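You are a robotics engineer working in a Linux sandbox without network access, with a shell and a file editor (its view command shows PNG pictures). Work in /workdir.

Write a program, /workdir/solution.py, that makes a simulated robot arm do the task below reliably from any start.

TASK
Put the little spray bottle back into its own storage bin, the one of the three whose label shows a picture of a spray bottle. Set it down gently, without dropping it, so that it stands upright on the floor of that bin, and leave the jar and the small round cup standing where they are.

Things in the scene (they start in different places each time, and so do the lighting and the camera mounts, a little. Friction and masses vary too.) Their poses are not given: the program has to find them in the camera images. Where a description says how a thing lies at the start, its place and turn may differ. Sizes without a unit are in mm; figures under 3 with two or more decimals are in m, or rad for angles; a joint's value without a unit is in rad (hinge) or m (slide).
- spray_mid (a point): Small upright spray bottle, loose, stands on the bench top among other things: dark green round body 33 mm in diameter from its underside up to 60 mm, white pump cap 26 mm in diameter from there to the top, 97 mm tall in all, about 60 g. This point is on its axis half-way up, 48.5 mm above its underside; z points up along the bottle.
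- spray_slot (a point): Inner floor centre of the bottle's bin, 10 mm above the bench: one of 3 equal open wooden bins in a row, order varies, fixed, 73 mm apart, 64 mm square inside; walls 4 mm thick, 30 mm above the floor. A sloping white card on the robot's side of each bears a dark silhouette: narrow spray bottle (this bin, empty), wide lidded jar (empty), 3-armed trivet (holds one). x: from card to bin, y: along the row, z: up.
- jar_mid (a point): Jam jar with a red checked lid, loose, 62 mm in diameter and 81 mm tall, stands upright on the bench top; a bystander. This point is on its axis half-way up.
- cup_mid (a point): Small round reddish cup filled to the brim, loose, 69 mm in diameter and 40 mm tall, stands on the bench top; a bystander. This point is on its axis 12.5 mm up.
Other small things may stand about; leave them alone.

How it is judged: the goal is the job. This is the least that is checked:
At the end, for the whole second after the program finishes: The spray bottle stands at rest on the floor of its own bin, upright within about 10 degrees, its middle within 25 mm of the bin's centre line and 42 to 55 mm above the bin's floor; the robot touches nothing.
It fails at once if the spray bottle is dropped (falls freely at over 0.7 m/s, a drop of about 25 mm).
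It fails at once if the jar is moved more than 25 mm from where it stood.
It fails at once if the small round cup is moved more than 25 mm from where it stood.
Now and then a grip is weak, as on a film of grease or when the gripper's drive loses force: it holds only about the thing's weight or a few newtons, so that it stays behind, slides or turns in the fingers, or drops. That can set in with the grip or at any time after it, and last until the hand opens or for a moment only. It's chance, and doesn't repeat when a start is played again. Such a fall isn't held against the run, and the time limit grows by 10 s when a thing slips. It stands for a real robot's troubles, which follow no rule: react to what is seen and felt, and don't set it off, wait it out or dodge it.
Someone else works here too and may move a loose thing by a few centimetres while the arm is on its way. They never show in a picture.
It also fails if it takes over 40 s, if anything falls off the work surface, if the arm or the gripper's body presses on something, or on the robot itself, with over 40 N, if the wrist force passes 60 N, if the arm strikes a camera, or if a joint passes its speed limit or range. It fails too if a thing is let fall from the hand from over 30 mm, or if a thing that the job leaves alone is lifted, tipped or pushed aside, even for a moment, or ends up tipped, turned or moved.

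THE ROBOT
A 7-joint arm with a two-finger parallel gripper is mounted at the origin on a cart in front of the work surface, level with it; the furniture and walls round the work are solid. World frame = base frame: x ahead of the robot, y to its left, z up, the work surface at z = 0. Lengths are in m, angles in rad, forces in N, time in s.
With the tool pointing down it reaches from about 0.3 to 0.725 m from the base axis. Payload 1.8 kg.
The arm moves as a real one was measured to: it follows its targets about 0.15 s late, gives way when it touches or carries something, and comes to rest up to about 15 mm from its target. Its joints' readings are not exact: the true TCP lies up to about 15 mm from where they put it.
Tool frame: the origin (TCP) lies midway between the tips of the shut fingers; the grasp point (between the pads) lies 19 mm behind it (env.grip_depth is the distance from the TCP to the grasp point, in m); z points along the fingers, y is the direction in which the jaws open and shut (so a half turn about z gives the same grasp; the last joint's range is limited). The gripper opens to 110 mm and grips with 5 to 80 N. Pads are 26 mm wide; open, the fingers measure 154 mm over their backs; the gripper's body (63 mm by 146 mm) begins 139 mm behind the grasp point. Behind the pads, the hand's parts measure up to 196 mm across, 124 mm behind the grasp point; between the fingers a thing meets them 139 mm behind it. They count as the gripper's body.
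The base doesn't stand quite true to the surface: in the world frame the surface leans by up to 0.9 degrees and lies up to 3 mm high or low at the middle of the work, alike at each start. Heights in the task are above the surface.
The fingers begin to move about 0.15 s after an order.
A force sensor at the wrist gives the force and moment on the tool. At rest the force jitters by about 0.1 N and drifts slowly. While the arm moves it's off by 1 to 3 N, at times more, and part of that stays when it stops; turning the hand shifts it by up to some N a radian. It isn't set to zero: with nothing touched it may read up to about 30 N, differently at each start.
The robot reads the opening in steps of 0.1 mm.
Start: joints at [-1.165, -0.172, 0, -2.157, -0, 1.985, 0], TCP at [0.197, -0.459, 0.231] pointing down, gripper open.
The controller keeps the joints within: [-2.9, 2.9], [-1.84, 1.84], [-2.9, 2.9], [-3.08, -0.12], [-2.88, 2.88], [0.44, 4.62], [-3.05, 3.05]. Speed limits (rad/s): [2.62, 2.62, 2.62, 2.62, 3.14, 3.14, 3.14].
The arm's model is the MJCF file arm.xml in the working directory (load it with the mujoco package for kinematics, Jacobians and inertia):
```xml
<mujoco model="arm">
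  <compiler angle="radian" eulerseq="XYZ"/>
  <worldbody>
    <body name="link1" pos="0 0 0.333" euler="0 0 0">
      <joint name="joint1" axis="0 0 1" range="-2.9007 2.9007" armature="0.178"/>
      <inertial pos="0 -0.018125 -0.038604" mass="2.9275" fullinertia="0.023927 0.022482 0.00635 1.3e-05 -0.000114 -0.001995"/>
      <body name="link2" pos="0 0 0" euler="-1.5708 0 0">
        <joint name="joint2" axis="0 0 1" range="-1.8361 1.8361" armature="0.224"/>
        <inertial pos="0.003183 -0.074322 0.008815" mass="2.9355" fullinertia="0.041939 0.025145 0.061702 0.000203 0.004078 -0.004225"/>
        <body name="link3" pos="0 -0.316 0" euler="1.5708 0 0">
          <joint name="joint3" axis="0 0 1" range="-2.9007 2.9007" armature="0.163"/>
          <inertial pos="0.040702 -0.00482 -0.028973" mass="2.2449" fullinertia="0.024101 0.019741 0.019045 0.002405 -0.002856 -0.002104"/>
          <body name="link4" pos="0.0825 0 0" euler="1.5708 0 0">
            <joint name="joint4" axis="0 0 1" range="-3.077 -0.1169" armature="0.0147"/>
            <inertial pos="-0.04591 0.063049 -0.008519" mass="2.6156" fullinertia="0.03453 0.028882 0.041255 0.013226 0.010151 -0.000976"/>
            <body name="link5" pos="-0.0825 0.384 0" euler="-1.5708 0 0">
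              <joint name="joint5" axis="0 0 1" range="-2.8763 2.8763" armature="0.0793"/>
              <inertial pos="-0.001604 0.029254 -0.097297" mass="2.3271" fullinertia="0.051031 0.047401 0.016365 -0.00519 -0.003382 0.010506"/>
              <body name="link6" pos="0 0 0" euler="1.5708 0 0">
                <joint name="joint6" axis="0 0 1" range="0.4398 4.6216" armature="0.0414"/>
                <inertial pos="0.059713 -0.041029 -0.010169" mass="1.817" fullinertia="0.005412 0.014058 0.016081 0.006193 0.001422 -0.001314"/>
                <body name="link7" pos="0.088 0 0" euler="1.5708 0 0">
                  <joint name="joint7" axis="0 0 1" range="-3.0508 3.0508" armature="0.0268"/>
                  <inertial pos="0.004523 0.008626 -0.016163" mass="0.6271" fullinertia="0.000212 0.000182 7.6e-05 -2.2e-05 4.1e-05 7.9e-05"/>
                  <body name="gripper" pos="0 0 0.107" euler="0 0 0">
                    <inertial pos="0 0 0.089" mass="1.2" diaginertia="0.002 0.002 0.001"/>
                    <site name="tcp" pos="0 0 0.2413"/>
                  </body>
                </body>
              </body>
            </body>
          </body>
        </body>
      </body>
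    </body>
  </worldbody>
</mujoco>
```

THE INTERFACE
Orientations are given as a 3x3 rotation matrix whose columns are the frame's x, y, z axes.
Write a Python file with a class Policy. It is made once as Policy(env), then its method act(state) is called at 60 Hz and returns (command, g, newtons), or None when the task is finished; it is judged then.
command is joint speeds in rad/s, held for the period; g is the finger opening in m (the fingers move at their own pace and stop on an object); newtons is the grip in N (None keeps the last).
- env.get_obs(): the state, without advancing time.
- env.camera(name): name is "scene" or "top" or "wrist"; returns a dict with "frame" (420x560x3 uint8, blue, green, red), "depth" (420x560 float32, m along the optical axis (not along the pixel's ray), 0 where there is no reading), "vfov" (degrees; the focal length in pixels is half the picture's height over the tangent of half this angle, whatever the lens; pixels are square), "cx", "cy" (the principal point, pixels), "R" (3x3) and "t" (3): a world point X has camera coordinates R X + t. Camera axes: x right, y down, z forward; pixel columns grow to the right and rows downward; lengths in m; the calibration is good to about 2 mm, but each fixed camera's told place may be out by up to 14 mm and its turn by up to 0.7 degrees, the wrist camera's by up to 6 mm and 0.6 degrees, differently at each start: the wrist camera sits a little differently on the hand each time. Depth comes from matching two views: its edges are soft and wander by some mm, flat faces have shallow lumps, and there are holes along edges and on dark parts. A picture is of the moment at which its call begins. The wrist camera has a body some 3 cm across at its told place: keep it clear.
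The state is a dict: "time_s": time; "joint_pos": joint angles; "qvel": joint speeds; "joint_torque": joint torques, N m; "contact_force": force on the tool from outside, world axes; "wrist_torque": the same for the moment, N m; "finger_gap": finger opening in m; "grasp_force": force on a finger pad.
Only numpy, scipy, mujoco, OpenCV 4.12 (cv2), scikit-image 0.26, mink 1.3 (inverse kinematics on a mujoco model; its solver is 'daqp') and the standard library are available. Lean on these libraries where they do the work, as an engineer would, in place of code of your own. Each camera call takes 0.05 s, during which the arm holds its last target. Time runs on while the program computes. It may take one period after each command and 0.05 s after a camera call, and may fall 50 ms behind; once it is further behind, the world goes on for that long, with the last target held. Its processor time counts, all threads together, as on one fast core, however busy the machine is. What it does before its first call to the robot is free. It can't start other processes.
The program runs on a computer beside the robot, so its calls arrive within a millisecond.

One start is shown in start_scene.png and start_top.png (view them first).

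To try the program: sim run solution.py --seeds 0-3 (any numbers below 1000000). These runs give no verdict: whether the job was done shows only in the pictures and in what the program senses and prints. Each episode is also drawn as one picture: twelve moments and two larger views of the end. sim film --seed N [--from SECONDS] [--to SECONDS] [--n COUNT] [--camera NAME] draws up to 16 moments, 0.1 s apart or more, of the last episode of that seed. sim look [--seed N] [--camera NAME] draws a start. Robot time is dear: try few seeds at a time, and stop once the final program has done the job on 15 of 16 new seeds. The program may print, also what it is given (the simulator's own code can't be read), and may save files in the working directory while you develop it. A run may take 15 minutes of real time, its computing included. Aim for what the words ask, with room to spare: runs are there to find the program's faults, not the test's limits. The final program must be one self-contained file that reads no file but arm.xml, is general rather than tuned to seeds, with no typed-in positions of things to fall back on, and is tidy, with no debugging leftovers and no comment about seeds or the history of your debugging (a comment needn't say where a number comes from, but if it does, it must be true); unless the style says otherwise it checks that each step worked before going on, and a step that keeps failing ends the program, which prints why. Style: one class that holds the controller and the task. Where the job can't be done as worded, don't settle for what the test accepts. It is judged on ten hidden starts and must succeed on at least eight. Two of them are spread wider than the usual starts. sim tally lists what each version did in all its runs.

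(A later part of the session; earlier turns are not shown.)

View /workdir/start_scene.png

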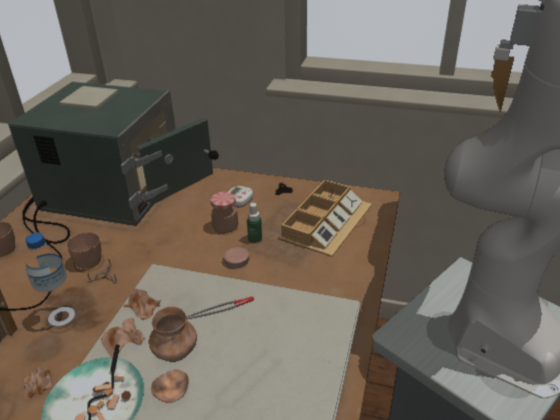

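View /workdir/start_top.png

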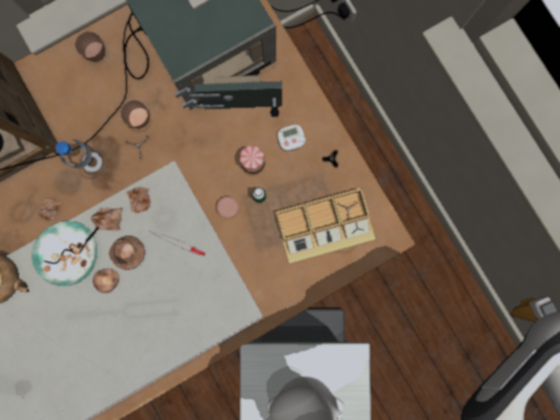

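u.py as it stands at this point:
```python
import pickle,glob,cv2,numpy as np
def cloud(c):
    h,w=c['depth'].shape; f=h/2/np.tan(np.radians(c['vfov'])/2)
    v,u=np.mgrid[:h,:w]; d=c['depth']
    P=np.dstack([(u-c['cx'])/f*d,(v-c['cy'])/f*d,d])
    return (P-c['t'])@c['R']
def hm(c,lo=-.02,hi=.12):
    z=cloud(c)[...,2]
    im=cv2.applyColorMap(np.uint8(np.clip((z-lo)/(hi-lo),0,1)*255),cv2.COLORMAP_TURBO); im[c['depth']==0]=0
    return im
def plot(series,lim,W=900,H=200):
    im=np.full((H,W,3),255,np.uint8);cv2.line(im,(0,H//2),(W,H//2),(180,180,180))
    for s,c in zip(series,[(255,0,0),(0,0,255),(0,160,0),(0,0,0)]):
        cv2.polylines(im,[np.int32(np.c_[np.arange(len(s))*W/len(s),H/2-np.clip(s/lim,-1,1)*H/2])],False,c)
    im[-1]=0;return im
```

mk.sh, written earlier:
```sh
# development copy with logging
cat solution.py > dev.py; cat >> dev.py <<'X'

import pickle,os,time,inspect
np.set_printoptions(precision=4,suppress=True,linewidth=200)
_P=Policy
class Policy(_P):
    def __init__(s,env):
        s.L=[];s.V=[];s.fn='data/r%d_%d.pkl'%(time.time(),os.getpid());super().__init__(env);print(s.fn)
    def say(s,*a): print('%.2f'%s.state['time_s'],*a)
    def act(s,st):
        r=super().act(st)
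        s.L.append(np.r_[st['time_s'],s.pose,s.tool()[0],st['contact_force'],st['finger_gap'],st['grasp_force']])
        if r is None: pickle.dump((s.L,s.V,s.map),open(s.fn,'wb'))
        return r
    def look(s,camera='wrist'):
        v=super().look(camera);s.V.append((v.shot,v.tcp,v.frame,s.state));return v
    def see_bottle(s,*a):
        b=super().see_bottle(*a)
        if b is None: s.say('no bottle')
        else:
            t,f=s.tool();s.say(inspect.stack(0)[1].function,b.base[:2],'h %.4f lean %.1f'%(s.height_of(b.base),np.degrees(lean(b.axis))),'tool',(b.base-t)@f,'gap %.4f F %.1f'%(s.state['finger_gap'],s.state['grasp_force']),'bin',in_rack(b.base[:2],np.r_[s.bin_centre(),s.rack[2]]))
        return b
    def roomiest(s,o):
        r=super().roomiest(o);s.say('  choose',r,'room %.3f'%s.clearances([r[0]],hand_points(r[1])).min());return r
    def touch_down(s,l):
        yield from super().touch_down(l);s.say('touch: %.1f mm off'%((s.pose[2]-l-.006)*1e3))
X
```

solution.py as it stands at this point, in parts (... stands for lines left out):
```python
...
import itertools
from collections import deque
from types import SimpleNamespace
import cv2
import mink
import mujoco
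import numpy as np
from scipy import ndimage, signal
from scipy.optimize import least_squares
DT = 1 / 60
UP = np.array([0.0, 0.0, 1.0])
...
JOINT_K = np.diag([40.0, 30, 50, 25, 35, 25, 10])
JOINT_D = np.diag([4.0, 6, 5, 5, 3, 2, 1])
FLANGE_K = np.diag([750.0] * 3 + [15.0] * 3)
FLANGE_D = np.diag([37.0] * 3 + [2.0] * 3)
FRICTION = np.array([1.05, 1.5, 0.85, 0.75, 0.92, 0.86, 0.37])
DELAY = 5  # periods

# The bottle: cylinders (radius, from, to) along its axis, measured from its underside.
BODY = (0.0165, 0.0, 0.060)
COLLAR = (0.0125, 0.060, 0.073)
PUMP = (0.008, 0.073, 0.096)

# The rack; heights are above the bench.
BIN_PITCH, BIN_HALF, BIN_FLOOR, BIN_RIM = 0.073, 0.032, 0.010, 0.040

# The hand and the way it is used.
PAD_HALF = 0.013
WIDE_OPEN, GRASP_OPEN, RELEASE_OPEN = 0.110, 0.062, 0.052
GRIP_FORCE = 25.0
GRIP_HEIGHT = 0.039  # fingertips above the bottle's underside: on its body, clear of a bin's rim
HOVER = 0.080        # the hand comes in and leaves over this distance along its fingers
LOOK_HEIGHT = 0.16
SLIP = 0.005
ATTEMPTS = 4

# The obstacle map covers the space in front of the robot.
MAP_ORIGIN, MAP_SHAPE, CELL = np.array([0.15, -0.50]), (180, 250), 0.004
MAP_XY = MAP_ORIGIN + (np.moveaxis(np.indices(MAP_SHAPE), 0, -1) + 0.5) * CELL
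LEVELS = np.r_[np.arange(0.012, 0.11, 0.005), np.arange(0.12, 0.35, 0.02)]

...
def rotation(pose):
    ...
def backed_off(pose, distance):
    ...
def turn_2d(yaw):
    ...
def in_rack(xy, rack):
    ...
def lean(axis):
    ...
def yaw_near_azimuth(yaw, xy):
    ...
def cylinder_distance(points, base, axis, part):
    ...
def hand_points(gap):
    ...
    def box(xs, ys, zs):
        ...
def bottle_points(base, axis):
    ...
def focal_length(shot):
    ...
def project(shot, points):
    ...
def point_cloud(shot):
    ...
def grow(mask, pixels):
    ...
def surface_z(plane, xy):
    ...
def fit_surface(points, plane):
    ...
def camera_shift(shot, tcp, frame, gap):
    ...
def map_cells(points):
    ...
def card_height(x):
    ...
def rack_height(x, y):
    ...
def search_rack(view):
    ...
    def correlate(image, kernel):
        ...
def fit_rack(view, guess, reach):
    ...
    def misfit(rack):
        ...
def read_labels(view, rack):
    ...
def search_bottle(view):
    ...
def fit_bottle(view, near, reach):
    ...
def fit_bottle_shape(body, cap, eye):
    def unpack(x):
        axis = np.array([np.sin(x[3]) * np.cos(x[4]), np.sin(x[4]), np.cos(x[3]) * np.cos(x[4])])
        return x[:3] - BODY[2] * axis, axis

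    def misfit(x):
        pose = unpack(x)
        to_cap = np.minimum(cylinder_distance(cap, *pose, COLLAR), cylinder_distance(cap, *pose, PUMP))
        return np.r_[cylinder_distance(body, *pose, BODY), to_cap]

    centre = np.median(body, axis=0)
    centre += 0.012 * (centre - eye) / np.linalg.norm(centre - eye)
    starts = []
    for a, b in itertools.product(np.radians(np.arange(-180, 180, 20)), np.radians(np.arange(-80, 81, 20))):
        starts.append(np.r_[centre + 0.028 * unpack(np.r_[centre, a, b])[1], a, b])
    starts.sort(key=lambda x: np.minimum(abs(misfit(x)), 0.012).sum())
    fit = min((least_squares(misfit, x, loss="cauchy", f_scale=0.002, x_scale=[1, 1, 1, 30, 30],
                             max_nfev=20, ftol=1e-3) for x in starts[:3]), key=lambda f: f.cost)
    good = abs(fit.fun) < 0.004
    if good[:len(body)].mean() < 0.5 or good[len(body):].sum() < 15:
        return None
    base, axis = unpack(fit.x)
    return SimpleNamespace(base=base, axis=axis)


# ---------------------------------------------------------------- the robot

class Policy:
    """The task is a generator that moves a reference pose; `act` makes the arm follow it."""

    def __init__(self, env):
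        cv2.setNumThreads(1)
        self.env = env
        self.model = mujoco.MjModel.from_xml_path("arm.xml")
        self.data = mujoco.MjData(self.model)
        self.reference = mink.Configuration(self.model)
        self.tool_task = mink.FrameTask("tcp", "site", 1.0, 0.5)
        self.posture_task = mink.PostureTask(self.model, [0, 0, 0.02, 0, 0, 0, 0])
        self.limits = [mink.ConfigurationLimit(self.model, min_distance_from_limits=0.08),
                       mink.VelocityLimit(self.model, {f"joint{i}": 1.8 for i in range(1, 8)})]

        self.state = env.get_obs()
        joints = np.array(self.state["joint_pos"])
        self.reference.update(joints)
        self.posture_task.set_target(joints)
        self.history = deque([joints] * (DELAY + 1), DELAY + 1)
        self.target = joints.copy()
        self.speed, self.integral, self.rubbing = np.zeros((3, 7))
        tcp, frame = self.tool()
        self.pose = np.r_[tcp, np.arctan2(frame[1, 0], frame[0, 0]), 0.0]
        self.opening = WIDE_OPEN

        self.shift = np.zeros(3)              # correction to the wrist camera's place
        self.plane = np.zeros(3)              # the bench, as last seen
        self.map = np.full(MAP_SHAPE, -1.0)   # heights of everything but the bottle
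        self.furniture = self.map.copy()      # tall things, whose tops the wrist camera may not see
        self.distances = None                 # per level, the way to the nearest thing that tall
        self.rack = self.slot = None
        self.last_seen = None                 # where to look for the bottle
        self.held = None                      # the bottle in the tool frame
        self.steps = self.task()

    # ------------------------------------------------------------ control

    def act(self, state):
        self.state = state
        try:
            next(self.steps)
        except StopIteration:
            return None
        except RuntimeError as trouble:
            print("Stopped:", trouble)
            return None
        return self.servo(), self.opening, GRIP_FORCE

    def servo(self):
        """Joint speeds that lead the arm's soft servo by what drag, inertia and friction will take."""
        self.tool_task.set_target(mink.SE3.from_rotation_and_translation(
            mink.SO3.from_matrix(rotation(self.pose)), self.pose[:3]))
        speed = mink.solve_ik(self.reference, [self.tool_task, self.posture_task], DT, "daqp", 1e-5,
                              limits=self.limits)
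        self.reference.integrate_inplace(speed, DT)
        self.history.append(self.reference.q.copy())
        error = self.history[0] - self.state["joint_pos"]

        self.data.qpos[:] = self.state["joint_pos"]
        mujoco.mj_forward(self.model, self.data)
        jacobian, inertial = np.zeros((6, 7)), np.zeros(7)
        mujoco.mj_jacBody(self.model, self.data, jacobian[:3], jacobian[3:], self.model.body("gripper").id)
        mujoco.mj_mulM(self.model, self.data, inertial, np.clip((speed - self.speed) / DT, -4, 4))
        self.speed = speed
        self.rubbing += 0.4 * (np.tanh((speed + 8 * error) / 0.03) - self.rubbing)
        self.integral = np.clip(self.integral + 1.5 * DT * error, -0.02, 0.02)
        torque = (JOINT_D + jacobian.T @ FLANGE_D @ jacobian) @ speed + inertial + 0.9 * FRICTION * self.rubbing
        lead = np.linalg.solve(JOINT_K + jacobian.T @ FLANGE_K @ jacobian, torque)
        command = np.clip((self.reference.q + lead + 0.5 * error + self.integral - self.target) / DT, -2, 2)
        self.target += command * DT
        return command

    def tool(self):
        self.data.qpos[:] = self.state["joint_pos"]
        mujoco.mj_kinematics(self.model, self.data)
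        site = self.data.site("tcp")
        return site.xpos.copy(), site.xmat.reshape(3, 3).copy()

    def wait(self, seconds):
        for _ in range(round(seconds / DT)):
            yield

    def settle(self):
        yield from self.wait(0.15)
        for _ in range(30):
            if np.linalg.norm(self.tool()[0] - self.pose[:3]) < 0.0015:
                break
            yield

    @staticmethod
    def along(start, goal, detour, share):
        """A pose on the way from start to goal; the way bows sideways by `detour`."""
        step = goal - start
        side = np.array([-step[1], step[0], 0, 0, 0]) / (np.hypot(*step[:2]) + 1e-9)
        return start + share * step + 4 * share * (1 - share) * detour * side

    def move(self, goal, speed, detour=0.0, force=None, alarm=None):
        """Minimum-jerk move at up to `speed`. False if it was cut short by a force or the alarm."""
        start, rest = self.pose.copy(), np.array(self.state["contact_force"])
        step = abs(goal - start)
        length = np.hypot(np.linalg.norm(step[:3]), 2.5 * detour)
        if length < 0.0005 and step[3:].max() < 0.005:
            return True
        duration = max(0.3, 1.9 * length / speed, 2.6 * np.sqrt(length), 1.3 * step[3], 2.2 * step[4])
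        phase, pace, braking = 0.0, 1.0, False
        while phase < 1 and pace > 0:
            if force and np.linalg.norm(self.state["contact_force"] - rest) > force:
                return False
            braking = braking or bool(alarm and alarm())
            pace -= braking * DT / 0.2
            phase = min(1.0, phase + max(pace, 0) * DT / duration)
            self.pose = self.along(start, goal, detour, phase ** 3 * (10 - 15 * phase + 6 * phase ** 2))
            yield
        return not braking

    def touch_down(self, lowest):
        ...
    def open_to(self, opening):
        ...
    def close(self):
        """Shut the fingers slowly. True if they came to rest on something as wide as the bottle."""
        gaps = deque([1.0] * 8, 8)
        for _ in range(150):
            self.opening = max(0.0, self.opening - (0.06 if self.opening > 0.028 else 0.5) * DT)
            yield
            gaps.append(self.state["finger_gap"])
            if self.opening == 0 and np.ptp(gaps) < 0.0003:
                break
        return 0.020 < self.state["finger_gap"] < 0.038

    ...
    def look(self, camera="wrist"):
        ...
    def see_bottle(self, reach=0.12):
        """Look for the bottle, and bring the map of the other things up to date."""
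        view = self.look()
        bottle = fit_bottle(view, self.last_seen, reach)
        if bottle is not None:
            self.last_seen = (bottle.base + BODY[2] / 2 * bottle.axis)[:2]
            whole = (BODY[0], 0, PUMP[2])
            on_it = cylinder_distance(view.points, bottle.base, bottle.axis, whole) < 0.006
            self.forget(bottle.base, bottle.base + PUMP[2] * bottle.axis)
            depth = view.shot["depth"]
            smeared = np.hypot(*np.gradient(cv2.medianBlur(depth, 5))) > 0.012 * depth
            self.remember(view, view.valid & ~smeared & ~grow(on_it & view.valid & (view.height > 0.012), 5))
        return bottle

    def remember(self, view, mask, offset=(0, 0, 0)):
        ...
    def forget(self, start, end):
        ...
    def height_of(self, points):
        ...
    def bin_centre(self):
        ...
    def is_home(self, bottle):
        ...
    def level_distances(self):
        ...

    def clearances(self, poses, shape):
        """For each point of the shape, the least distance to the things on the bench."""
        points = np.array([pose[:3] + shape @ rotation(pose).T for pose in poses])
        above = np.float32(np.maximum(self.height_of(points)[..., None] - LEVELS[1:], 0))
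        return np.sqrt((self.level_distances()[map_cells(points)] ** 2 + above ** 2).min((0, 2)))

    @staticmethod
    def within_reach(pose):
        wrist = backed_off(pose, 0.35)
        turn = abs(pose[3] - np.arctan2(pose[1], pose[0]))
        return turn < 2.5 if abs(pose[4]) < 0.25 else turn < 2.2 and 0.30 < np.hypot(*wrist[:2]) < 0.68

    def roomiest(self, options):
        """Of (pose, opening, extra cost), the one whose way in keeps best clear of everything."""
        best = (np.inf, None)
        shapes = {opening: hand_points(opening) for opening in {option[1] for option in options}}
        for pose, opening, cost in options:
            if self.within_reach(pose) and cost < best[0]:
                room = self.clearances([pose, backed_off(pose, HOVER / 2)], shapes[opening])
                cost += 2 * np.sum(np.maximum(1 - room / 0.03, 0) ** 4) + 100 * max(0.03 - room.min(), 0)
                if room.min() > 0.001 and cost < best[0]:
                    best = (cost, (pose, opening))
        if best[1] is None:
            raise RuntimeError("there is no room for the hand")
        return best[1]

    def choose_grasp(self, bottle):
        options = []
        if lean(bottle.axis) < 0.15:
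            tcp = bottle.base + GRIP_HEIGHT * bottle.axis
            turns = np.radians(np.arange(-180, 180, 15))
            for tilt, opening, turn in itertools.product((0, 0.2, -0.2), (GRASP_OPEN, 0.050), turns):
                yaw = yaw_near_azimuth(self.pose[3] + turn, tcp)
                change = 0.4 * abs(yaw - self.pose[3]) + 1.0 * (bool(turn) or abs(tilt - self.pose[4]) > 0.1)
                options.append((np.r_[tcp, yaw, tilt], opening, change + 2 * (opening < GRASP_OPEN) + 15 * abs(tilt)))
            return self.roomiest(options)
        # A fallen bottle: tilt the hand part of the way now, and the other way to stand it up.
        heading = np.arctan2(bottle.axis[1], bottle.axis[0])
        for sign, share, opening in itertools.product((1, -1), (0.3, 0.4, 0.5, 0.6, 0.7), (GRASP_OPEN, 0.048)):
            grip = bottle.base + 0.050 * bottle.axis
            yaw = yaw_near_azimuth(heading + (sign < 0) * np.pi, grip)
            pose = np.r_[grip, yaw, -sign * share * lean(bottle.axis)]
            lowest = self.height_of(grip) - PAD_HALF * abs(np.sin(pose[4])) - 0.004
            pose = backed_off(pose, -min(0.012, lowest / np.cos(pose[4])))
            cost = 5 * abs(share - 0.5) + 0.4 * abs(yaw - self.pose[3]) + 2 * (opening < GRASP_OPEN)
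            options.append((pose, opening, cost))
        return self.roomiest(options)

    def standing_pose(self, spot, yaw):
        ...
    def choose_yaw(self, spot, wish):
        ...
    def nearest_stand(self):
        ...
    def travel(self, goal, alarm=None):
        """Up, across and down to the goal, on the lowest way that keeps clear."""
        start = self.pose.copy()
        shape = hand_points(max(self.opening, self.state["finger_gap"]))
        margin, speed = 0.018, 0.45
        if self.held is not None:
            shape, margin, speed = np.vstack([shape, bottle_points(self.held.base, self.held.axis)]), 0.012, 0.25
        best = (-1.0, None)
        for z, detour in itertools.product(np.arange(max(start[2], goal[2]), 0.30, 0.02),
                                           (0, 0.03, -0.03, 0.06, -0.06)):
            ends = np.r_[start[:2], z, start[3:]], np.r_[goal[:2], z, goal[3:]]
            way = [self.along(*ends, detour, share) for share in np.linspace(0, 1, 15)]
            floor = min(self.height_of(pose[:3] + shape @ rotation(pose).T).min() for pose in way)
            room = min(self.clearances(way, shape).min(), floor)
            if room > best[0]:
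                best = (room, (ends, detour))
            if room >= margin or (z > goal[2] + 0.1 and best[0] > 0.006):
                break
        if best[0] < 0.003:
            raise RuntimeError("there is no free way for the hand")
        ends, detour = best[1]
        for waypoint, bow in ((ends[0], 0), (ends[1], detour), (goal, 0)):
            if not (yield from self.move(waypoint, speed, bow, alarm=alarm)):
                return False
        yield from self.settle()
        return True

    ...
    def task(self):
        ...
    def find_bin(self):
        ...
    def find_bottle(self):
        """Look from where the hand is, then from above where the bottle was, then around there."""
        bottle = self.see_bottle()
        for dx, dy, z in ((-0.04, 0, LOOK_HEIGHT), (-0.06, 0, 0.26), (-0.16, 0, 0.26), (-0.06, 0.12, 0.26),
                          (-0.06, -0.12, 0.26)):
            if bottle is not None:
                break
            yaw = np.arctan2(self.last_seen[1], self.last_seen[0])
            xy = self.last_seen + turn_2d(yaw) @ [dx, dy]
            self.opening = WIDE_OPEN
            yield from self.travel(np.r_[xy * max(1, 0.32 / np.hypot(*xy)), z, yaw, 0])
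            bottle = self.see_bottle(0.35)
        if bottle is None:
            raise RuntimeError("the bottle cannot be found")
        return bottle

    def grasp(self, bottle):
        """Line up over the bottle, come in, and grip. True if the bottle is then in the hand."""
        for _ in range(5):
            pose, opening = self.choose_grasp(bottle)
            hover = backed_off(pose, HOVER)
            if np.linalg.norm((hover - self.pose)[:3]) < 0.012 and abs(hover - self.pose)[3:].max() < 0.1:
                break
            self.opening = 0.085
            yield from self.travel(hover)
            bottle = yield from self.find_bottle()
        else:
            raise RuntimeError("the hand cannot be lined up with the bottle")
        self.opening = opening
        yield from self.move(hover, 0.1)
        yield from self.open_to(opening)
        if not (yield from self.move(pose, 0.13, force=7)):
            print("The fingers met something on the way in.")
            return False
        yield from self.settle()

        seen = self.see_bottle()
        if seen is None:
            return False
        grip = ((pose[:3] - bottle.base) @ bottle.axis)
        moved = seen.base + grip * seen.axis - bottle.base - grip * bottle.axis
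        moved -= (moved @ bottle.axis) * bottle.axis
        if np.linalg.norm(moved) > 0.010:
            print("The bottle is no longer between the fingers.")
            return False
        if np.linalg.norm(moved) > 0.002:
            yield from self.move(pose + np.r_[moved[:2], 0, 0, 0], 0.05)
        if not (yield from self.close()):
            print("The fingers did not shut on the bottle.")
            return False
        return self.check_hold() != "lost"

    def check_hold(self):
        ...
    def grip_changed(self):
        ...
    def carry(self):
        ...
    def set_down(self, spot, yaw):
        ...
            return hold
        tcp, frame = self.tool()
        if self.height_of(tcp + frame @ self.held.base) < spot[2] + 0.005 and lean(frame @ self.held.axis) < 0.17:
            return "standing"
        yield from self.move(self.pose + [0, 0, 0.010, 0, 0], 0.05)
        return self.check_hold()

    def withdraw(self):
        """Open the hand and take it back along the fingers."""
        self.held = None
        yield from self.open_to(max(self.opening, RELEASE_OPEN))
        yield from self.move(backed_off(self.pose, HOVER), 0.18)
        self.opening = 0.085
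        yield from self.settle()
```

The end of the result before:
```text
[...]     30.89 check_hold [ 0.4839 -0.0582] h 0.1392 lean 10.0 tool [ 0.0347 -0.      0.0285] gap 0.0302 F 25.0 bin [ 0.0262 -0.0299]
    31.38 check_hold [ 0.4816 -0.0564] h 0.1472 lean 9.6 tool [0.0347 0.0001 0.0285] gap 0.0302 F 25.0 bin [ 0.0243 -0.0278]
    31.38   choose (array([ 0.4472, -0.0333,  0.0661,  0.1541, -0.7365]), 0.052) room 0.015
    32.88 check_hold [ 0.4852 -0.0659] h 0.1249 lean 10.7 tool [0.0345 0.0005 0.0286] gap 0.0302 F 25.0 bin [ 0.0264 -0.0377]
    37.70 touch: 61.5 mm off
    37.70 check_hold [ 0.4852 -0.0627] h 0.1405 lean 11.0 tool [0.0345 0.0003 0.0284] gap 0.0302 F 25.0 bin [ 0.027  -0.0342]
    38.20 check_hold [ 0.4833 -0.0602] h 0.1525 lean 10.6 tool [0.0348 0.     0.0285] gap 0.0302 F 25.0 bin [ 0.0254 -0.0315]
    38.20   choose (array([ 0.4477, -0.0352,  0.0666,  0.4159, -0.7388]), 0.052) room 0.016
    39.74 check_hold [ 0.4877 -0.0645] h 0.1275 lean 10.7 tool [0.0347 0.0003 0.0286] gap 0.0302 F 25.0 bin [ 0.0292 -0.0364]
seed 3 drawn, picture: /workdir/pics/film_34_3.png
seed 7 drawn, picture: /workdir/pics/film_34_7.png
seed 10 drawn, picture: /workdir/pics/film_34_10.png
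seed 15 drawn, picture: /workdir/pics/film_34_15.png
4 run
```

```bash
cd /workdir; cat > p.py <<'E'
s=open('solution.py').read()
def rep(a,b):
    global s
    assert s.count(a)==1,a
    s=s.replace(a,b)
a=s.index("    @staticmethod\n    def within_reach");b=s.index("    def roomiest")
s=s[:a]+'''    def within_reach(self, pose):
        """Whether the joints can follow the hand from here to above the pose, and in to it."""
        trial = mink.Configuration(self.model, self.reference.q)
        hover = backed_off(pose, HOVER)
        for step in np.vstack([np.linspace(self.pose, hover, 14), np.linspace(hover, pose, 4)]):
            trial.integrate_inplace(self.solve(trial, step, 0.15), 0.15)
            miss = self.tool_task.compute_error(trial)
            if np.linalg.norm(miss[:3]) > 0.015 or np.linalg.norm(miss[3:]) > 0.06:
                return False
        return np.linalg.norm(miss) < 0.004 and np.hypot(*backed_off(hover, 0.35)[:2]) > 0.22

'''+s[b:]
rep('''        best = (np.inf, None)
        shapes''','''        ranked = []
        shapes''')
a=s.index("            if self.within_reach(pose) and cost");b=s.index("    def choose_grasp")
s=s[:a]+'''            room = self.clearances([pose, backed_off(pose, HOVER / 2)], shapes[opening])
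            cost += 2 * np.sum(np.maximum(1 - room / 0.03, 0) ** 4) + 100 * max(0.03 - room.min(), 0)
            if room.min() > 0.001 and abs(pose[3] - np.arctan2(pose[1], pose[0])) < 2.9:
                ranked.append((cost, pose, opening))
        for _, pose, opening in sorted(ranked, key=lambda option: option[0]):
            if self.within_reach(pose):
                return pose, opening
        raise RuntimeError("the hand has no room there, or cannot reach")

'''+s[b:]
rep('''        self.tool_task.set_target(mink.SE3.from_rotation_and_translation(
            mink.SO3.from_matrix(rotation(self.pose)), self.pose[:3]))
        speed = mink.solve_ik(self.reference, [self.tool_task, self.posture_task], DT, "daqp", 1e-5,
                              limits=self.limits)
''','''        speed = self.solve(self.reference, self.pose, DT)
''')
rep('''    def servo(self):''','''    def solve(self, configuration, pose, period):
        self.tool_task.set_target(mink.SE3.from_rotation_and_translation(
            mink.SO3.from_matrix(rotation(pose)), pose[:3]))
        return mink.solve_ik(configuration, [self.tool_task, self.posture_task], period, "daqp", 1e-5,
                             limits=self.limits)

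    def servo(self):''')
open('solution.py','w').write(s)
E
python3 p.py; cat > off.py <<'E'
from u import *
import solution as S,time,sys
from types import SimpleNamespace as N
np.set_printoptions(precision=3,suppress=True,linewidth=170)
def load(f,i=-1):
    L,V,M=pickle.load(open(f,'rb'))
    class Env:
        k=0
        def get_obs(s):return V[s.k][3]
        def camera(s,n):return V[s.k][0]
    e=Env();p=S.Policy(e);top=p.look('top');r=S.search_rack(top);e.k=1;p.rack=S.fit_rack(p.look(),r,.04);p.slot=0
    e.k=i;p.state=V[i][3];p.reference.update(p.state['joint_pos']);t,R=p.tool();p.pose=np.r_[t,np.arctan2(R[1,1],R[0,1])+np.pi/2,np.arcsin(R[2,0])];p.map=M;p.last_seen=t[:2]
    return p,V,M
if __name__=='__main__':
  T=[]
  for f in('data/r1799218364_1818.pkl','data/r1799218363_1821.pkl'):
    p,V,M=load(f);b=p.see_bottle();print(b)
    T.append(np.hstack([V[-1][0]['frame'],cv2.resize(cv2.applyColorMap(np.uint8(np.clip((M[::-1,::-1]+.02)/.14,0,1)*255),cv2.COLORMAP_TURBO),(583,420),interpolation=0)]))
    def rm(o):
        for pose,op,c in o: print(pose,op,p.clearances([pose],S.hand_points(op)).min().round(3),p.within_reach(pose))
    p.roomiest=rm;p.choose_grasp(b)
  cv2.imwrite('t.png',np.vstack(T))
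  for f in glob.glob('data/r*'):
    L=np.array(pickle.load(open(f,'rb'))[0]);k=np.where(L[:,13]>24)[0]
    if len(k):
        j=k[0]+np.where(L[k[0]:k[-1],13]<20)[0]
        if 0<len(j)<100: print(f,L[j[0]-3:j[-1]+4][:,[0,3,11,12,13]])
E
python3 off.py
```

View /workdir/t.png

```text
namespace(base=array([0.593, 0.235, 0.021]), axis=array([0.511, 0.86 , 0.009]))
[ 0.617  0.276  0.016  1.035 -0.468] 0.062 0.0 False
[ 0.617  0.276  0.016  1.035 -0.468] 0.048 0.0 False
[ 0.617  0.276  0.018  1.035 -0.625] 0.062 0.0 False
[ 0.617  0.276  0.018  1.035 -0.625] 0.048 0.0 False
[ 0.617  0.276  0.019  1.035 -0.781] 0.062 0.0 False
[ 0.617  0.276  0.019  1.035 -0.781] 0.048 0.0 False
[ 0.618  0.277  0.02   1.035 -0.937] 0.062 0.0 False
[ 0.618  0.277  0.02   1.035 -0.937] 0.048 0.0 False
[ 0.619  0.278  0.021  1.035 -1.093] 0.062 0.0 False
[ 0.619  0.278  0.021  1.035 -1.093] 0.048 0.0 False
[ 0.617  0.276  0.016 -2.107  0.468] 0.062 0.0 False
[ 0.617  0.276  0.016 -2.107  0.468] 0.048 0.0 False
[ 0.617  0.276  0.018 -2.107  0.625] 0.062 0.0 False
[ 0.617  0.276  0.018 -2.107  0.625] 0.048 0.0 False
[ 0.617  0.276  0.019 -2.107  0.781] 0.062 0.0 False
[ 0.617  0.276  0.019 -2.107  0.781] 0.048 0.0 False
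[ 0.618  0.277  0.02  -2.107  0.937] 0.062 0.0 False
[ 0.618  0.277  0.02  -2.107  0.937] 0.048 0.0 False
[ 0.619  0.278  0.021 -2.107  1.093] 0.062 0.0 False
[ 0.619  0.278  0.021 -2.107  1.093] 0.048 0.0 False
namespace(base=array([0.52 , 0.183, 0.018]), axis=array([ 0.02 ,  1.   , -0.004]))
[ 0.521  0.231  0.013  1.55  -0.472] 0.062 0.0 True
[ 0.521  0.231  0.013  1.55  -0.472] 0.048 0.0 True
[ 0.521  0.231  0.015  1.55  -0.63 ] 0.062 0.0 True
[ 0.521  0.231  0.015  1.55  -0.63 ] 0.048 0.0 True
[ 0.521  0.231  0.016  1.55  -0.787] 0.062 0.0 True
[ 0.521  0.231  0.016  1.55  -0.787] 0.048 0.0 True
[ 0.521  0.232  0.018  1.55  -0.945] 0.062 0.0 True
[ 0.521  0.232  0.018  1.55  -0.945] 0.048 0.0 True
[ 0.521  0.234  0.019  1.55  -1.102] 0.062 0.0 False
[ 0.521  0.234  0.019  1.55  -1.102] 0.048 0.0 False
[ 0.521  0.231  0.013 -1.591  0.472] 0.062 0.0 False
[ 0.521  0.231  0.013 -1.591  0.472] 0.048 0.0 False
[ 0.521  0.231  0.015 -1.591  0.63 ] 0.062 0.0 False
[ 0.521  0.231  0.015 -1.591  0.63 ] 0.048 0.0 False
[ 0.521  0.231  0.016 -1.591  0.787] 0.062 0.0 False
[ 0.521  0.231  0.016 -1.591  0.787] 0.048 0.0 False
[ 0.521  0.232  0.018 -1.591  0.945] 0.062 0.0 False
[ 0.521  0.232  0.018 -1.591  0.945] 0.048 0.0 False
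[ 0.521  0.234  0.019 -1.591  1.102] 0.062 0.0 False
[ 0.521  0.234  0.019 -1.591  1.102] 0.048 0.0 False
data/r1799218240_1654.pkl [[ 8.958  0.042 10.537  0.03  24.992]
 [ 8.975  0.042 10.428  0.03  24.992]
 [ 8.992  0.042 10.46   0.03  24.992]
 [ 9.15   0.042 10.391  0.032  2.354]
 [ 9.167  0.042 10.391  0.032  2.297]
 [ 9.183  0.043 10.469  0.032  2.269]
 [ 9.2    0.043 10.39   0.032  2.253]
 [ 9.217  0.044 10.479  0.032  2.245]
 [ 9.233  0.045  9.945  0.032  2.24 ]
 [ 9.25   0.046  9.508  0.032  2.238]
 [ 9.267  0.047  9.069  0.032  2.236]
 [ 9.283  0.048  9.025  0.032  2.236]
 [ 9.3    0.049  8.69   0.032  2.236]
 [ 9.317  0.051  8.807  0.032  2.235]
 [ 9.333  0.053  8.293  0.029 30.577]
 [ 9.35   0.054  8.529  0.029 25.029]
 [ 9.367  0.056  8.346  0.029 25.   ]]
```

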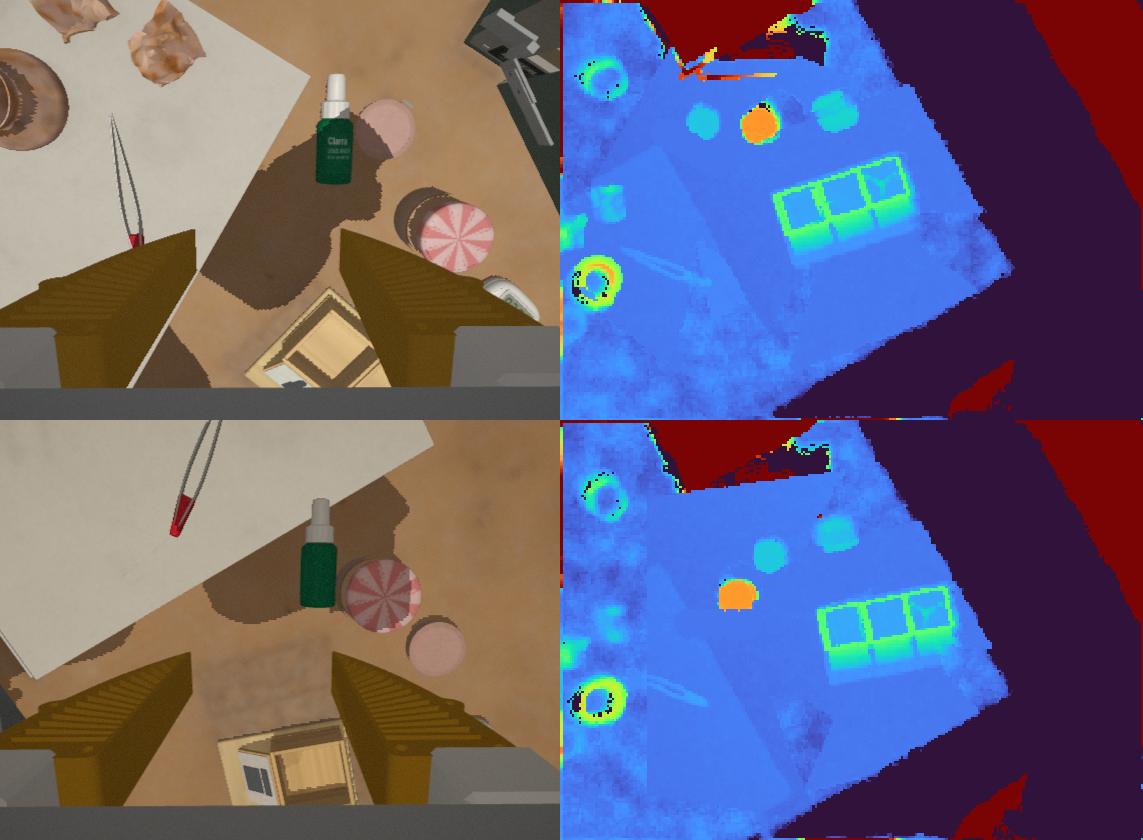

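```bash
cd /workdir; cat > p.py <<'E'
s=open('solution.py').read()
def rep(a,b):
    global s
    assert s.count(a)==1,a
    s=s.replace(a,b)
def between(a,b,new):
    global s
    i=s.index(a);j=s.index(b,i);s=s[:i]+new+s[j:]
between("        for sign, share, opening in itertools","        return self.roomiest(options)\n\n    def standing_pose",'''        grips = ((0.050, GRASP_OPEN, 0), (0.050, 0.048, 2), (0.080, 0.044, 5))  # where, opening, cost
        for sign, share, (where, opening, cost) in itertools.product((1, -1), (0.3, 0.4, 0.5, 0.6, 0.7), grips):
            grip = bottle.base + where * bottle.axis
            yaw = yaw_near_azimuth(heading + (sign < 0) * np.pi, grip)
            pose = np.r_[grip, yaw, -sign * share * lean(bottle.axis)]
            lowest = self.height_of(grip) - PAD_HALF * abs(np.sin(pose[4])) - 0.004
            pose = backed_off(pose, -min(0.012, lowest / max(np.cos(pose[4]), 0.1)))
            options.append((pose, opening, cost + 5 * abs(share - 0.5) + 0.4 * abs(yaw - self.pose[3])))
''')
rep("pace -= braking * DT / 0.2","pace -= braking * DT / 0.15")
rep("0.012, 0.25","0.012, 0.22")
rep('''                return False
        yield from self.settle()
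        return True
''','''                return False
        yield from self.settle()
        if np.linalg.norm(self.tool()[0] - goal[:3]) > 0.02:
            raise RuntimeError("the arm does not get to where it was sent")
        return True
''')
rep('''            yield from self.travel(np.r_[xy * max(1, 0.32 / np.hypot(*xy)), z, yaw, 0])
''','''            xy *= np.clip(np.hypot(*xy), 0.32, 0.65) / np.hypot(*xy)
            yield from self.travel(np.r_[xy, z, yaw, 0])
''')
rep("grip = ((pose[:3] - bottle.base) @ bottle.axis)","grip = (pose[:3] - bottle.base) @ bottle.axis")
between('''        return self.check_hold() != "lost"''',"    def withdraw",'''        self.note_hold(seen)
        return self.check_hold() != "lost"

    def note_hold(self, bottle):
        """Keep the bottle's pose in the tool frame; the jaws centre it sideways."""
        tcp, frame = self.tool()
        axis = bottle.axis @ frame * [1, 0, 1]
        self.held = SimpleNamespace(base=(bottle.base - tcp) @ frame * [1, 0, 1], axis=axis / np.linalg.norm(axis),
                                    gap=self.state["finger_gap"], weak=self.grip_is_weak())

    def held_bottle(self):
        tcp, frame = self.tool()
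        return SimpleNamespace(base=tcp + frame @ self.held.base, axis=frame @ self.held.axis)

    def grip_is_weak(self):
        return self.state["grasp_force"] < GRIP_FORCE / 2

    def grip_narrowed(self):
        return self.state["finger_gap"] < self.held.gap - 0.003

    def grip_failing(self):
        return self.grip_narrowed() or (self.grip_is_weak() and not self.held.weak)

    def check_hold(self):
        """Measure the hold: "firm", "slipping" (weak, or moved since the last look) or "lost"."""
        before = self.held
        self.last_seen = self.pose[:2].copy()
        bottle = self.see_bottle() or self.held_bottle()
        away = cylinder_distance(self.tool()[0], bottle.base, bottle.axis, WHOLE)
        if self.state["finger_gap"] < 0.012 or away > 0.012:
            self.held = None
            return "lost"
        self.note_hold(bottle)
        return "slipping" if self.held.weak or np.linalg.norm(self.held.base - before.base) > SLIP else "firm"

    def carry(self):
        """Take the bottle to its bin. If it slips, stand it at the nearest free place instead."""
        rested_at = self.held_bottle().base[2]
        yield from self.move(self.pose + [0, 0, 0.025, 0, 0], 0.1, alarm=self.grip_failing)
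        yield from self.wait(0.15)
        hold = self.check_hold()
        if hold == "slipping":
            print("The grip gave way as the bottle was lifted.")
            lifted = np.clip(self.held_bottle().base[2] - rested_at, 0, 0.025)
            yield from self.move(self.pose - [0, 0, lifted, 0, 0], 0.05, force=3)
            return
        spot, wish = np.r_[self.bin_centre(), BIN_FLOOR], self.rack[2]
        for _ in range(6):
            if hold == "lost":
                print("The bottle slipped out of the hand.")
                return
            if hold == "slipping":
                print("The grip is giving way; putting the bottle down.")
                spot, wish = self.nearest_stand(), self.pose[3]
            in_bin = spot[2] > 0
            pose = self.standing_pose(spot, self.choose_yaw(spot, wish))
            if np.linalg.norm((pose - self.pose)[:2]) > 0.012 or abs(pose - self.pose)[3:].max() > 0.15:
                lift = BIN_RIM - BIN_FLOOR + 0.016 if in_bin else 0.02
                arrived = yield from self.travel(pose + [0, 0, lift, 0, 0], self.grip_failing)
                if not arrived:
                    yield from self.wait(0.15)
                hold = self.check_hold()
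                if not arrived or hold == "lost":
                    continue
            if in_bin:
                rack = fit_rack(self.look(), self.rack, 0.015)
                self.rack = self.rack if rack is None else rack
                spot[:2] = self.bin_centre()
            hold = yield from self.set_down(spot, pose[3])
            if hold == "standing":
                return
        raise RuntimeError("the bottle cannot be set down")

    def set_down(self, spot, yaw):
        """Lower the bottle until it is seen to be "standing"; otherwise say how the hold is."""
        pose = self.standing_pose(spot, yaw)
        yield from self.move(np.r_[pose[:2], self.pose[2], pose[3:]], 0.1)
        near = np.r_[pose[:2], min(self.pose[2], pose[2] + 0.007), pose[3:]]
        if (yield from self.move(near, 0.08, force=5, alarm=self.grip_narrowed)):
            yield from self.wait(0.1)
            yield from self.touch_down(pose[2] - 0.006)
        else:
            yield from self.move(np.r_[self.pose[:2], self.tool()[0][2], self.pose[3:]], 0.05)
        hold = self.check_hold()
        if hold == "lost":
            return hold
        bottle = self.held_bottle()
        if self.height_of(bottle.base) < spot[2] + 0.004 and lean(bottle.axis) < 0.15:
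            return "standing"
        if hold == "firm":  # it met something too soon: free it before the next try
            yield from self.move(self.pose + [0, 0, 0.010, 0, 0], 0.05)
            yield from self.settle()
        return hold

''')
rep('''            whole = (BODY[0], 0, PUMP[2])
''','')
rep("bottle.axis, whole)","bottle.axis, WHOLE)")
rep('''PUMP = (0.008, 0.073, 0.096)
''','''PUMP = (0.008, 0.073, 0.096)
WHOLE = (BODY[0], 0.0, PUMP[2])
''')
rep("0.020 < self.state","0.014 < self.state")
rep('''ATTEMPTS = 4''','''ATTEMPTS = 4''')
rep('''SLIP = 0.005''','''SLIP = 0.006         # a shift of the bottle in the hand that counts as slipping''')
open('solution.py','w').write(s)
E
python3 p.py; sh mk.sh; cat > weak.txt <<'E'
_Q=Policy
class Policy(_Q):
    t0=None;done=False
    def act(s,st):
        r=super().act(st)
        if r is None or s.done: return r
        if s.t0 is None and s.held is not None:
            s.mode=os.getpid()%2;s.t0=st['time_s']+np.random.default_rng(os.getpid()).uniform(1.5,3.0);s.n=0;s.say('FAULT',s.mode,s.t0)
        if s.t0 is not None and st['time_s']>s.t0:
            s.n+=1
            if s.held is None: s.done=True;return r
            return r[0],(.036 if s.mode and s.n<4 else r[1]),5.
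        return r
E
cat dev.py weak.txt > weak.py; cat dev.py tip.txt > tip.py; sim run weak.py --seeds 16-19 | grep -v "choose\| grasp \|drawn"; sim run tip.py --seeds 15,20 | grep -v " grasp "
```

```text
seed 16: ran (27.55 s, 1.73 s of it while the program computed)
  peaks (forces smoothed over 0.04 s; joint_speed as a share of its limit): {'wrist_N': 4.81, 'joint_speed': 0.46}; upsets: ['spray was moved 20 mm at 3.4 s']
  printed:
    data/r1799218666_1944.pkl
    2.77 no bottle
    4.55 find_bottle [0.6054 0.0996] h -0.0005 lean 0.6 tool [0.0626 0.0079 0.1527] gap 0.1100 F 0.0 bin [0.1881 0.219 ]
    6.02 find_bottle [0.6032 0.0994] h -0.0006 lean 2.2 tool [-0.0027  0.0019  0.1203] gap 0.0850 F 0.0 bin [0.1859 0.2193]
    8.78 check_hold [0.6052 0.1015] h -0.0006 lean 1.1 tool [ 0.0002 -0.0018  0.0399] gap 0.0302 F 25.0 bin [0.1883 0.2209]
    8.78 FAULT 0 10.75789030116303
    9.54 check_hold [0.6062 0.1022] h 0.0244 lean 1.9 tool [ 0.0004 -0.0026  0.0399] gap 0.0302 F 25.0 bin [0.1895 0.2213]
    11.07 check_hold [0.5865 0.0704] h 0.0563 lean 1.8 tool [-0.0019 -0.0022  0.0399] gap 0.0314 F 5.0 bin [0.1626 0.1953]
    The grip is giving way; putting the bottle down.
    13.97 touch: -1.3 mm off
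    13.97 check_hold [0.5884 0.0705] h -0.0005 lean 1.0 tool [-0.0023 -0.0006  0.0396] gap 0.0314 F 5.0 bin [0.1645 0.1949]
    15.38 find_bottle [0.5889 0.0674] h -0.0001 lean 2.4 tool [-0.0008  0.0023  0.117 ] gap 0.0519 F 0.0 bin [0.1642 0.1918]
    18.38 check_hold [0.5898 0.0721] h -0.0006 lean 1.0 tool [-0.0002 -0.0018  0.0403] gap 0.0302 F 25.0 bin [0.1662 0.1961]
    19.13 check_hold [0.5911 0.0728] h 0.0246 lean 1.8 tool [ 0.0005 -0.0026  0.0403] gap 0.0302 F 25.0 bin [0.1677 0.1964]
    22.12 check_hold [ 0.4761 -0.1575] h 0.0543 lean 0.4 tool [ 0.0005 -0.0009  0.0402] gap 0.0302 F 25.0 bin [-0.      0.0011]
    24.73 touch: -0.9 mm off
    24.73 check_hold [ 0.4778 -0.158 ] h 0.0092 lean 0.7 tool [ 0.0007 -0.0015  0.0404] gap 0.0302 F 25.0 bin [0.0012 0.0011]
    26.13 find_bottle [ 0.4734 -0.1649] h 0.0100 lean 6.5 tool [-0.0044  0.0044  0.118 ] gap 0.0519 F 0.0 bin [-0.0047 -0.0044]
    The bottle stands in its bin.
seed 17: ran (27.97 s, 2.05 s of it while the program computed)
  peaks (forces smoothed over 0.04 s; joint_speed as a share of its limit): {'wrist_N': 3.66, 'joint_speed': 0.49}
  printed:
    data/r1799218666_1941.pkl
    3.05 no bottle
    4.92 find_bottle [0.5754 0.2427] h -0.0002 lean 1.8 tool [ 0.0435 -0.0045  0.156 ] gap 0.1100 F 0.0 bin [0.1807 0.1515]
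    6.44 find_bottle [0.5758 0.2429] h -0.0003 lean 2.0 tool [0.0001 0.002  0.1197] gap 0.0850 F 0.0 bin [0.1812 0.1515]
    9.53 check_hold [0.574  0.2444] h 0.0001 lean 1.6 tool [0.0005 0.     0.038 ] gap 0.0302 F 25.0 bin [0.1798 0.1534]
    9.53 FAULT 1 11.775381326230487
    10.27 check_hold [0.5736 0.2441] h 0.0265 lean 1.9 tool [0.0005 0.0005 0.0379] gap 0.0302 F 25.0 bin [0.1793 0.1532]
    12.11 check_hold [0.5096 0.1537] h 0.0399 lean 3.7 tool [-0.0009  0.0036  0.0516] gap 0.0308 F 5.0 bin [0.0954 0.0809]
    The grip is giving way; putting the bottle down.
    14.38 touch: 0.1 mm off
    14.38 check_hold [0.5081 0.151 ] h 0.0005 lean 3.4 tool [-0.0009  0.0033  0.0514] gap 0.0308 F 5.0 bin [0.0932 0.0787]
    15.82 find_bottle [0.5099 0.1496] h -0.0002 lean 1.3 tool [0.0004 0.0048 0.1312] gap 0.0519 F 0.0 bin [0.0947 0.077 ]
    16.78 find_bottle [0.5099 0.1492] h -0.0003 lean 2.0 tool [ 0.0016 -0.0003  0.1194] gap 0.0850 F 0.0 bin [0.0946 0.0766]
    19.92 check_hold [0.5075 0.1519] h -0.0001 lean 1.4 tool [0.001  0.0005 0.0382] gap 0.0302 F 25.0 bin [0.0929 0.0798]
    20.60 check_hold [0.5077 0.1519] h 0.0260 lean 1.8 tool [0.0011 0.0004 0.0383] gap 0.0302 F 25.0 bin [0.0931 0.0797]
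    22.41 check_hold [0.4362 0.0513] h 0.0544 lean 1.7 tool [0.0012 0.0007 0.0383] gap 0.0302 F 25.0 bin [-0.0006 -0.0007]
    24.96 touch: 0.0 mm off
    24.96 check_hold [0.4348 0.0559] h 0.0096 lean 1.4 tool [0.0008 0.0004 0.0384] gap 0.0302 F 25.0 bin [ 0.0001 -0.0006]
    26.37 find_bottle [0.4373 0.0547] h 0.0100 lean 1.9 tool [0.0032 0.0022 0.1175] gap 0.0519 F 0.0 bin [ 0.0022 -0.0024]
    The bottle stands in its bin.
seed 18: ran (27.73 s, 1.43 s of it while the program computed)
  peaks (forces smoothed over 0.04 s; joint_speed as a share of its limit): {'wrist_N': 3.72, 'joint_speed': 0.46}; upsets: ['spray was moved 35 mm at 3.2 s']
  printed:
    data/r1799218666_1942.pkl
    2.48 find_bottle [0.4508 0.1358] h 0.0000 lean 1.4 tool [ 0.0756 -0.1846  0.1676] gap 0.1100 F 0.0 bin [0.0334 0.1302]
    4.97 find_bottle [0.4785 0.1581] h -0.0006 lean 1.1 tool [ 0.0302 -0.0157  0.1179] gap 0.0850 F 0.0 bin [0.0644 0.1478]
    6.06 find_bottle [0.4785 0.1583] h -0.0007 lean 1.4 tool [0.0005 0.0011 0.119 ] gap 0.0850 F 0.0 bin [0.0644 0.148 ]
    9.07 check_hold [0.4765 0.1588] h -0.0005 lean 1.3 tool [0.001  0.0001 0.0383] gap 0.0302 F 25.0 bin [0.0625 0.1488]
    9.07 FAULT 0 11.00014774673818
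    9.76 check_hold [0.4764 0.1585] h 0.0257 lean 1.5 tool [0.0009 0.0005 0.0385] gap 0.0302 F 25.0 bin [0.0624 0.1485]
    11.32 check_hold [0.4527 0.0663] h 0.0544 lean 1.3 tool [0.0008 0.     0.0386] gap 0.0315 F 5.0 bin [0.0241 0.0613]
    The grip is giving way; putting the bottle down.
    13.86 check_hold [0.4538 0.0741] h 0.0156 lean 1.2 tool [0.0008 0.0005 0.0427] gap 0.0312 F 5.0 bin [0.0265 0.0689]
    14.89 touch: 0.0 mm off
    14.89 check_hold [0.452  0.0739] h 0.0006 lean 1.1 tool [0.0007 0.     0.0422] gap 0.0312 F 5.0 bin [0.0246 0.069 ]
    16.29 find_bottle [0.4549 0.0731] h -0.0001 lean 1.8 tool [0.0004 0.0028 0.1217] gap 0.0519 F 0.0 bin [0.0274 0.0677]
    19.33 check_hold [0.4521 0.074 ] h 0.0001 lean 0.8 tool [0.     0.0009 0.039 ] gap 0.0293 F 25.0 bin [0.0247 0.069 ]
    20.07 check_hold [0.4522 0.0742] h 0.0261 lean 0.7 tool [0.0001 0.0005 0.0389] gap 0.0293 F 25.0 bin [0.0249 0.0693]
    22.41 check_hold [0.4385 0.0015] h 0.0552 lean 0.8 tool [0.     0.0009 0.0392] gap 0.0293 F 25.0 bin [-0.0003 -0.0003]
    24.93 touch: 0.1 mm off
    24.93 check_hold [0.438  0.0045] h 0.0104 lean 0.8 tool [-0.      0.0009  0.039 ] gap 0.0293 F 25.0 bin [ 0.0003 -0.001 ]
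    26.32 find_bottle [0.4394 0.0031] h 0.0101 lean 1.2 tool [0.0013 0.0025 0.1183] gap 0.0519 F 0.0 bin [ 0.0015 -0.0026]
    The bottle stands in its bin.
seed 19: ran (27.99 s, 1.56 s of it while the program computed)
  peaks (forces smoothed over 0.04 s; joint_speed as a share of its limit): {'wrist_N': 3.49, 'joint_speed': 0.47}
  printed:
    data/r1799218666_1945.pkl
    2.49 find_bottle [0.5821 0.2025] h -0.0006 lean 1.5 tool [ 0.0856 -0.2021  0.1661] gap 0.1100 F 0.0 bin [0.0459 0.2963]
    4.58 find_bottle [0.5781 0.2087] h -0.0006 lean 1.2 tool [-0.0029 -0.0063  0.1195] gap 0.0850 F 0.0 bin [0.0429 0.303 ]
    7.65 check_hold [0.5762 0.2075] h -0.0011 lean 2.0 tool [0.0012 0.0008 0.0387] gap 0.0302 F 25.0 bin [0.0407 0.3021]
    7.65 FAULT 1 10.472147819880384
    8.39 check_hold [0.5755 0.2077] h 0.0249 lean 1.4 tool [0.0006 0.0005 0.0388] gap 0.0302 F 25.0 bin [0.0401 0.3024]
    10.79 check_hold [0.579  0.0268] h 0.0427 lean 3.9 tool [0.0007 0.004  0.0517] gap 0.0308 F 5.0 bin [0.0164 0.123 ]
    The grip is giving way; putting the bottle down.
    12.66 check_hold [0.6243 0.0656] h 0.0212 lean 4.1 tool [0.0007 0.0043 0.0518] gap 0.0308 F 5.0 bin [0.067  0.1546]
    14.38 touch: 0.0 mm off
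    14.38 check_hold [0.6241 0.0662] h 0.0005 lean 3.5 tool [0.0005 0.0038 0.0513] gap 0.0308 F 5.0 bin [0.0669 0.1553]
    15.76 find_bottle [0.6264 0.0649] h -0.0004 lean 1.6 tool [0.0032 0.0048 0.1303] gap 0.0568 F 0.0 bin [0.0691 0.1536]
    16.75 find_bottle [0.6259 0.0663] h -0.0003 lean 1.5 tool [ 0.0015 -0.001   0.1179] gap 0.0850 F 0.0 bin [0.0687 0.155 ]
    19.73 check_hold [0.6232 0.0644] h -0.0003 lean 2.1 tool [0.0008 0.0014 0.0388] gap 0.0302 F 25.0 bin [0.0657 0.1535]
    20.41 check_hold [0.6234 0.0647] h 0.0259 lean 2.2 tool [0.0011 0.0012 0.0389] gap 0.0302 F 25.0 bin [0.066  0.1538]
    22.62 check_hold [ 0.5807 -0.0981] h 0.0552 lean 1.7 tool [0.0006 0.0012 0.0388] gap 0.0302 F 25.0 bin [-0.0006 -0.0007]
    25.17 touch: -0.6 mm off
    25.17 check_hold [ 0.5827 -0.1025] h 0.0084 lean 2.2 tool [0.0008 0.0015 0.0389] gap 0.0302 F 25.0 bin [ 0.0007 -0.0018]
    26.57 find_bottle [ 0.5846 -0.1024] h 0.0096 lean 1.6 tool [0.0028 0.0017 0.117 ] gap 0.0519 F 0.0 bin [ 0.0026 -0.002 ]
    The bottle stands in its bin.
4 run
seed 15: ran (23.13 s, 1.08 s of it while the program computed)
  peaks (forces smoothed over 0.04 s; joint_speed as a share of its limit): {'wrist_N': 6.27, 'joint_speed': 0.65}
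  printed:
    data/r1799218749_2010.pkl
    2.27 find_bottle [0.4603 0.1754] h -0.0002 lean 2.3 tool [ 0.0878 -0.1983  0.1669] gap 0.1100 F 0.0 bin [0.0406 0.2121]
    2.27 push 1.0471975511965976
    7.14 find_bottle [0.4992 0.1799] h 0.0155 lean 90.0 tool [0.0142 0.0315 0.1423] gap 0.0850 F 0.0 bin [0.0798 0.2105]
    7.14   choose (array([ 0.5201,  0.2224,  0.015 ,  1.1148, -0.4714]), 0.062) room 0.011
    9.55 find_bottle [0.4983 0.1825] h 0.0156 lean 89.9 tool [-0.0423 -0.0025  0.1003] gap 0.0850 F 0.0 bin [0.0792 0.2132]
    9.55   choose (array([ 0.5185,  0.2251,  0.011 ,  1.1276, -0.4706]), 0.062) room 0.011
    12.24 check_hold [0.4978 0.1824] h 0.0155 lean 89.8 tool [-0.0452 -0.0002  0.0163] gap 0.0302 F 25.0 bin [0.0787 0.2132]
    13.02 check_hold [0.4975 0.1819] h 0.0411 lean 89.6 tool [-0.0451 -0.0004  0.0165] gap 0.0302 F 25.0 bin [0.0783 0.2128]
    13.02   choose (array([ 0.4551, -0.0348,  0.0698,  1.2022,  1.0947]), 0.052) room 0.016
    17.55 check_hold [ 0.4528 -0.0413] h 0.0607 lean 0.1 tool [-0.0453 -0.0002  0.0165] gap 0.0302 F 25.0 bin [-0.0002 -0.0009]
    20.31 touch: -1.6 mm off
    20.31 check_hold [ 0.4467 -0.0487] h 0.0100 lean 0.3 tool [-0.0453 -0.      0.016 ] gap 0.0302 F 25.0 bin [ 0.0002 -0.0002]
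    21.72 find_bottle [ 0.4457 -0.0494] h 0.0089 lean 2.3 tool [-0.0477 -0.0011  0.0958] gap 0.0519 F 0.0 bin [-0.0009 -0.0007]
    The bottle stands in its bin.
seed 20: ran (9.76 s, 0.39 s of it while the program computed)
  peaks (forces smoothed over 0.04 s; joint_speed as a share of its limit): {'wrist_N': 2.09, 'joint_speed': 0.58}; upsets: ['spray was moved 26 mm at 3.2 s']
  printed:
    data/r1799218749_2011.pkl
    2.33 no bottle
    4.36 find_bottle [0.5635 0.2706] h -0.0011 lean 0.8 tool [ 0.0366 -0.0238  0.1555] gap 0.1100 F 0.0 bin [0.2224 0.272 ]
    4.36 push 0.0
    8.28 find_bottle [0.5894 0.2678] h 0.0157 lean 89.1 tool [0.0167 0.0028 0.1432] gap 0.0850 F 0.0 bin [0.2464 0.2616]
    Stopped: the hand has no room there, or cannot reach
seed 15 drawn, picture: /workdir/pics/film_40_15.png
seed 20 drawn, picture: /workdir/pics/film_40_20.png
2 run
```

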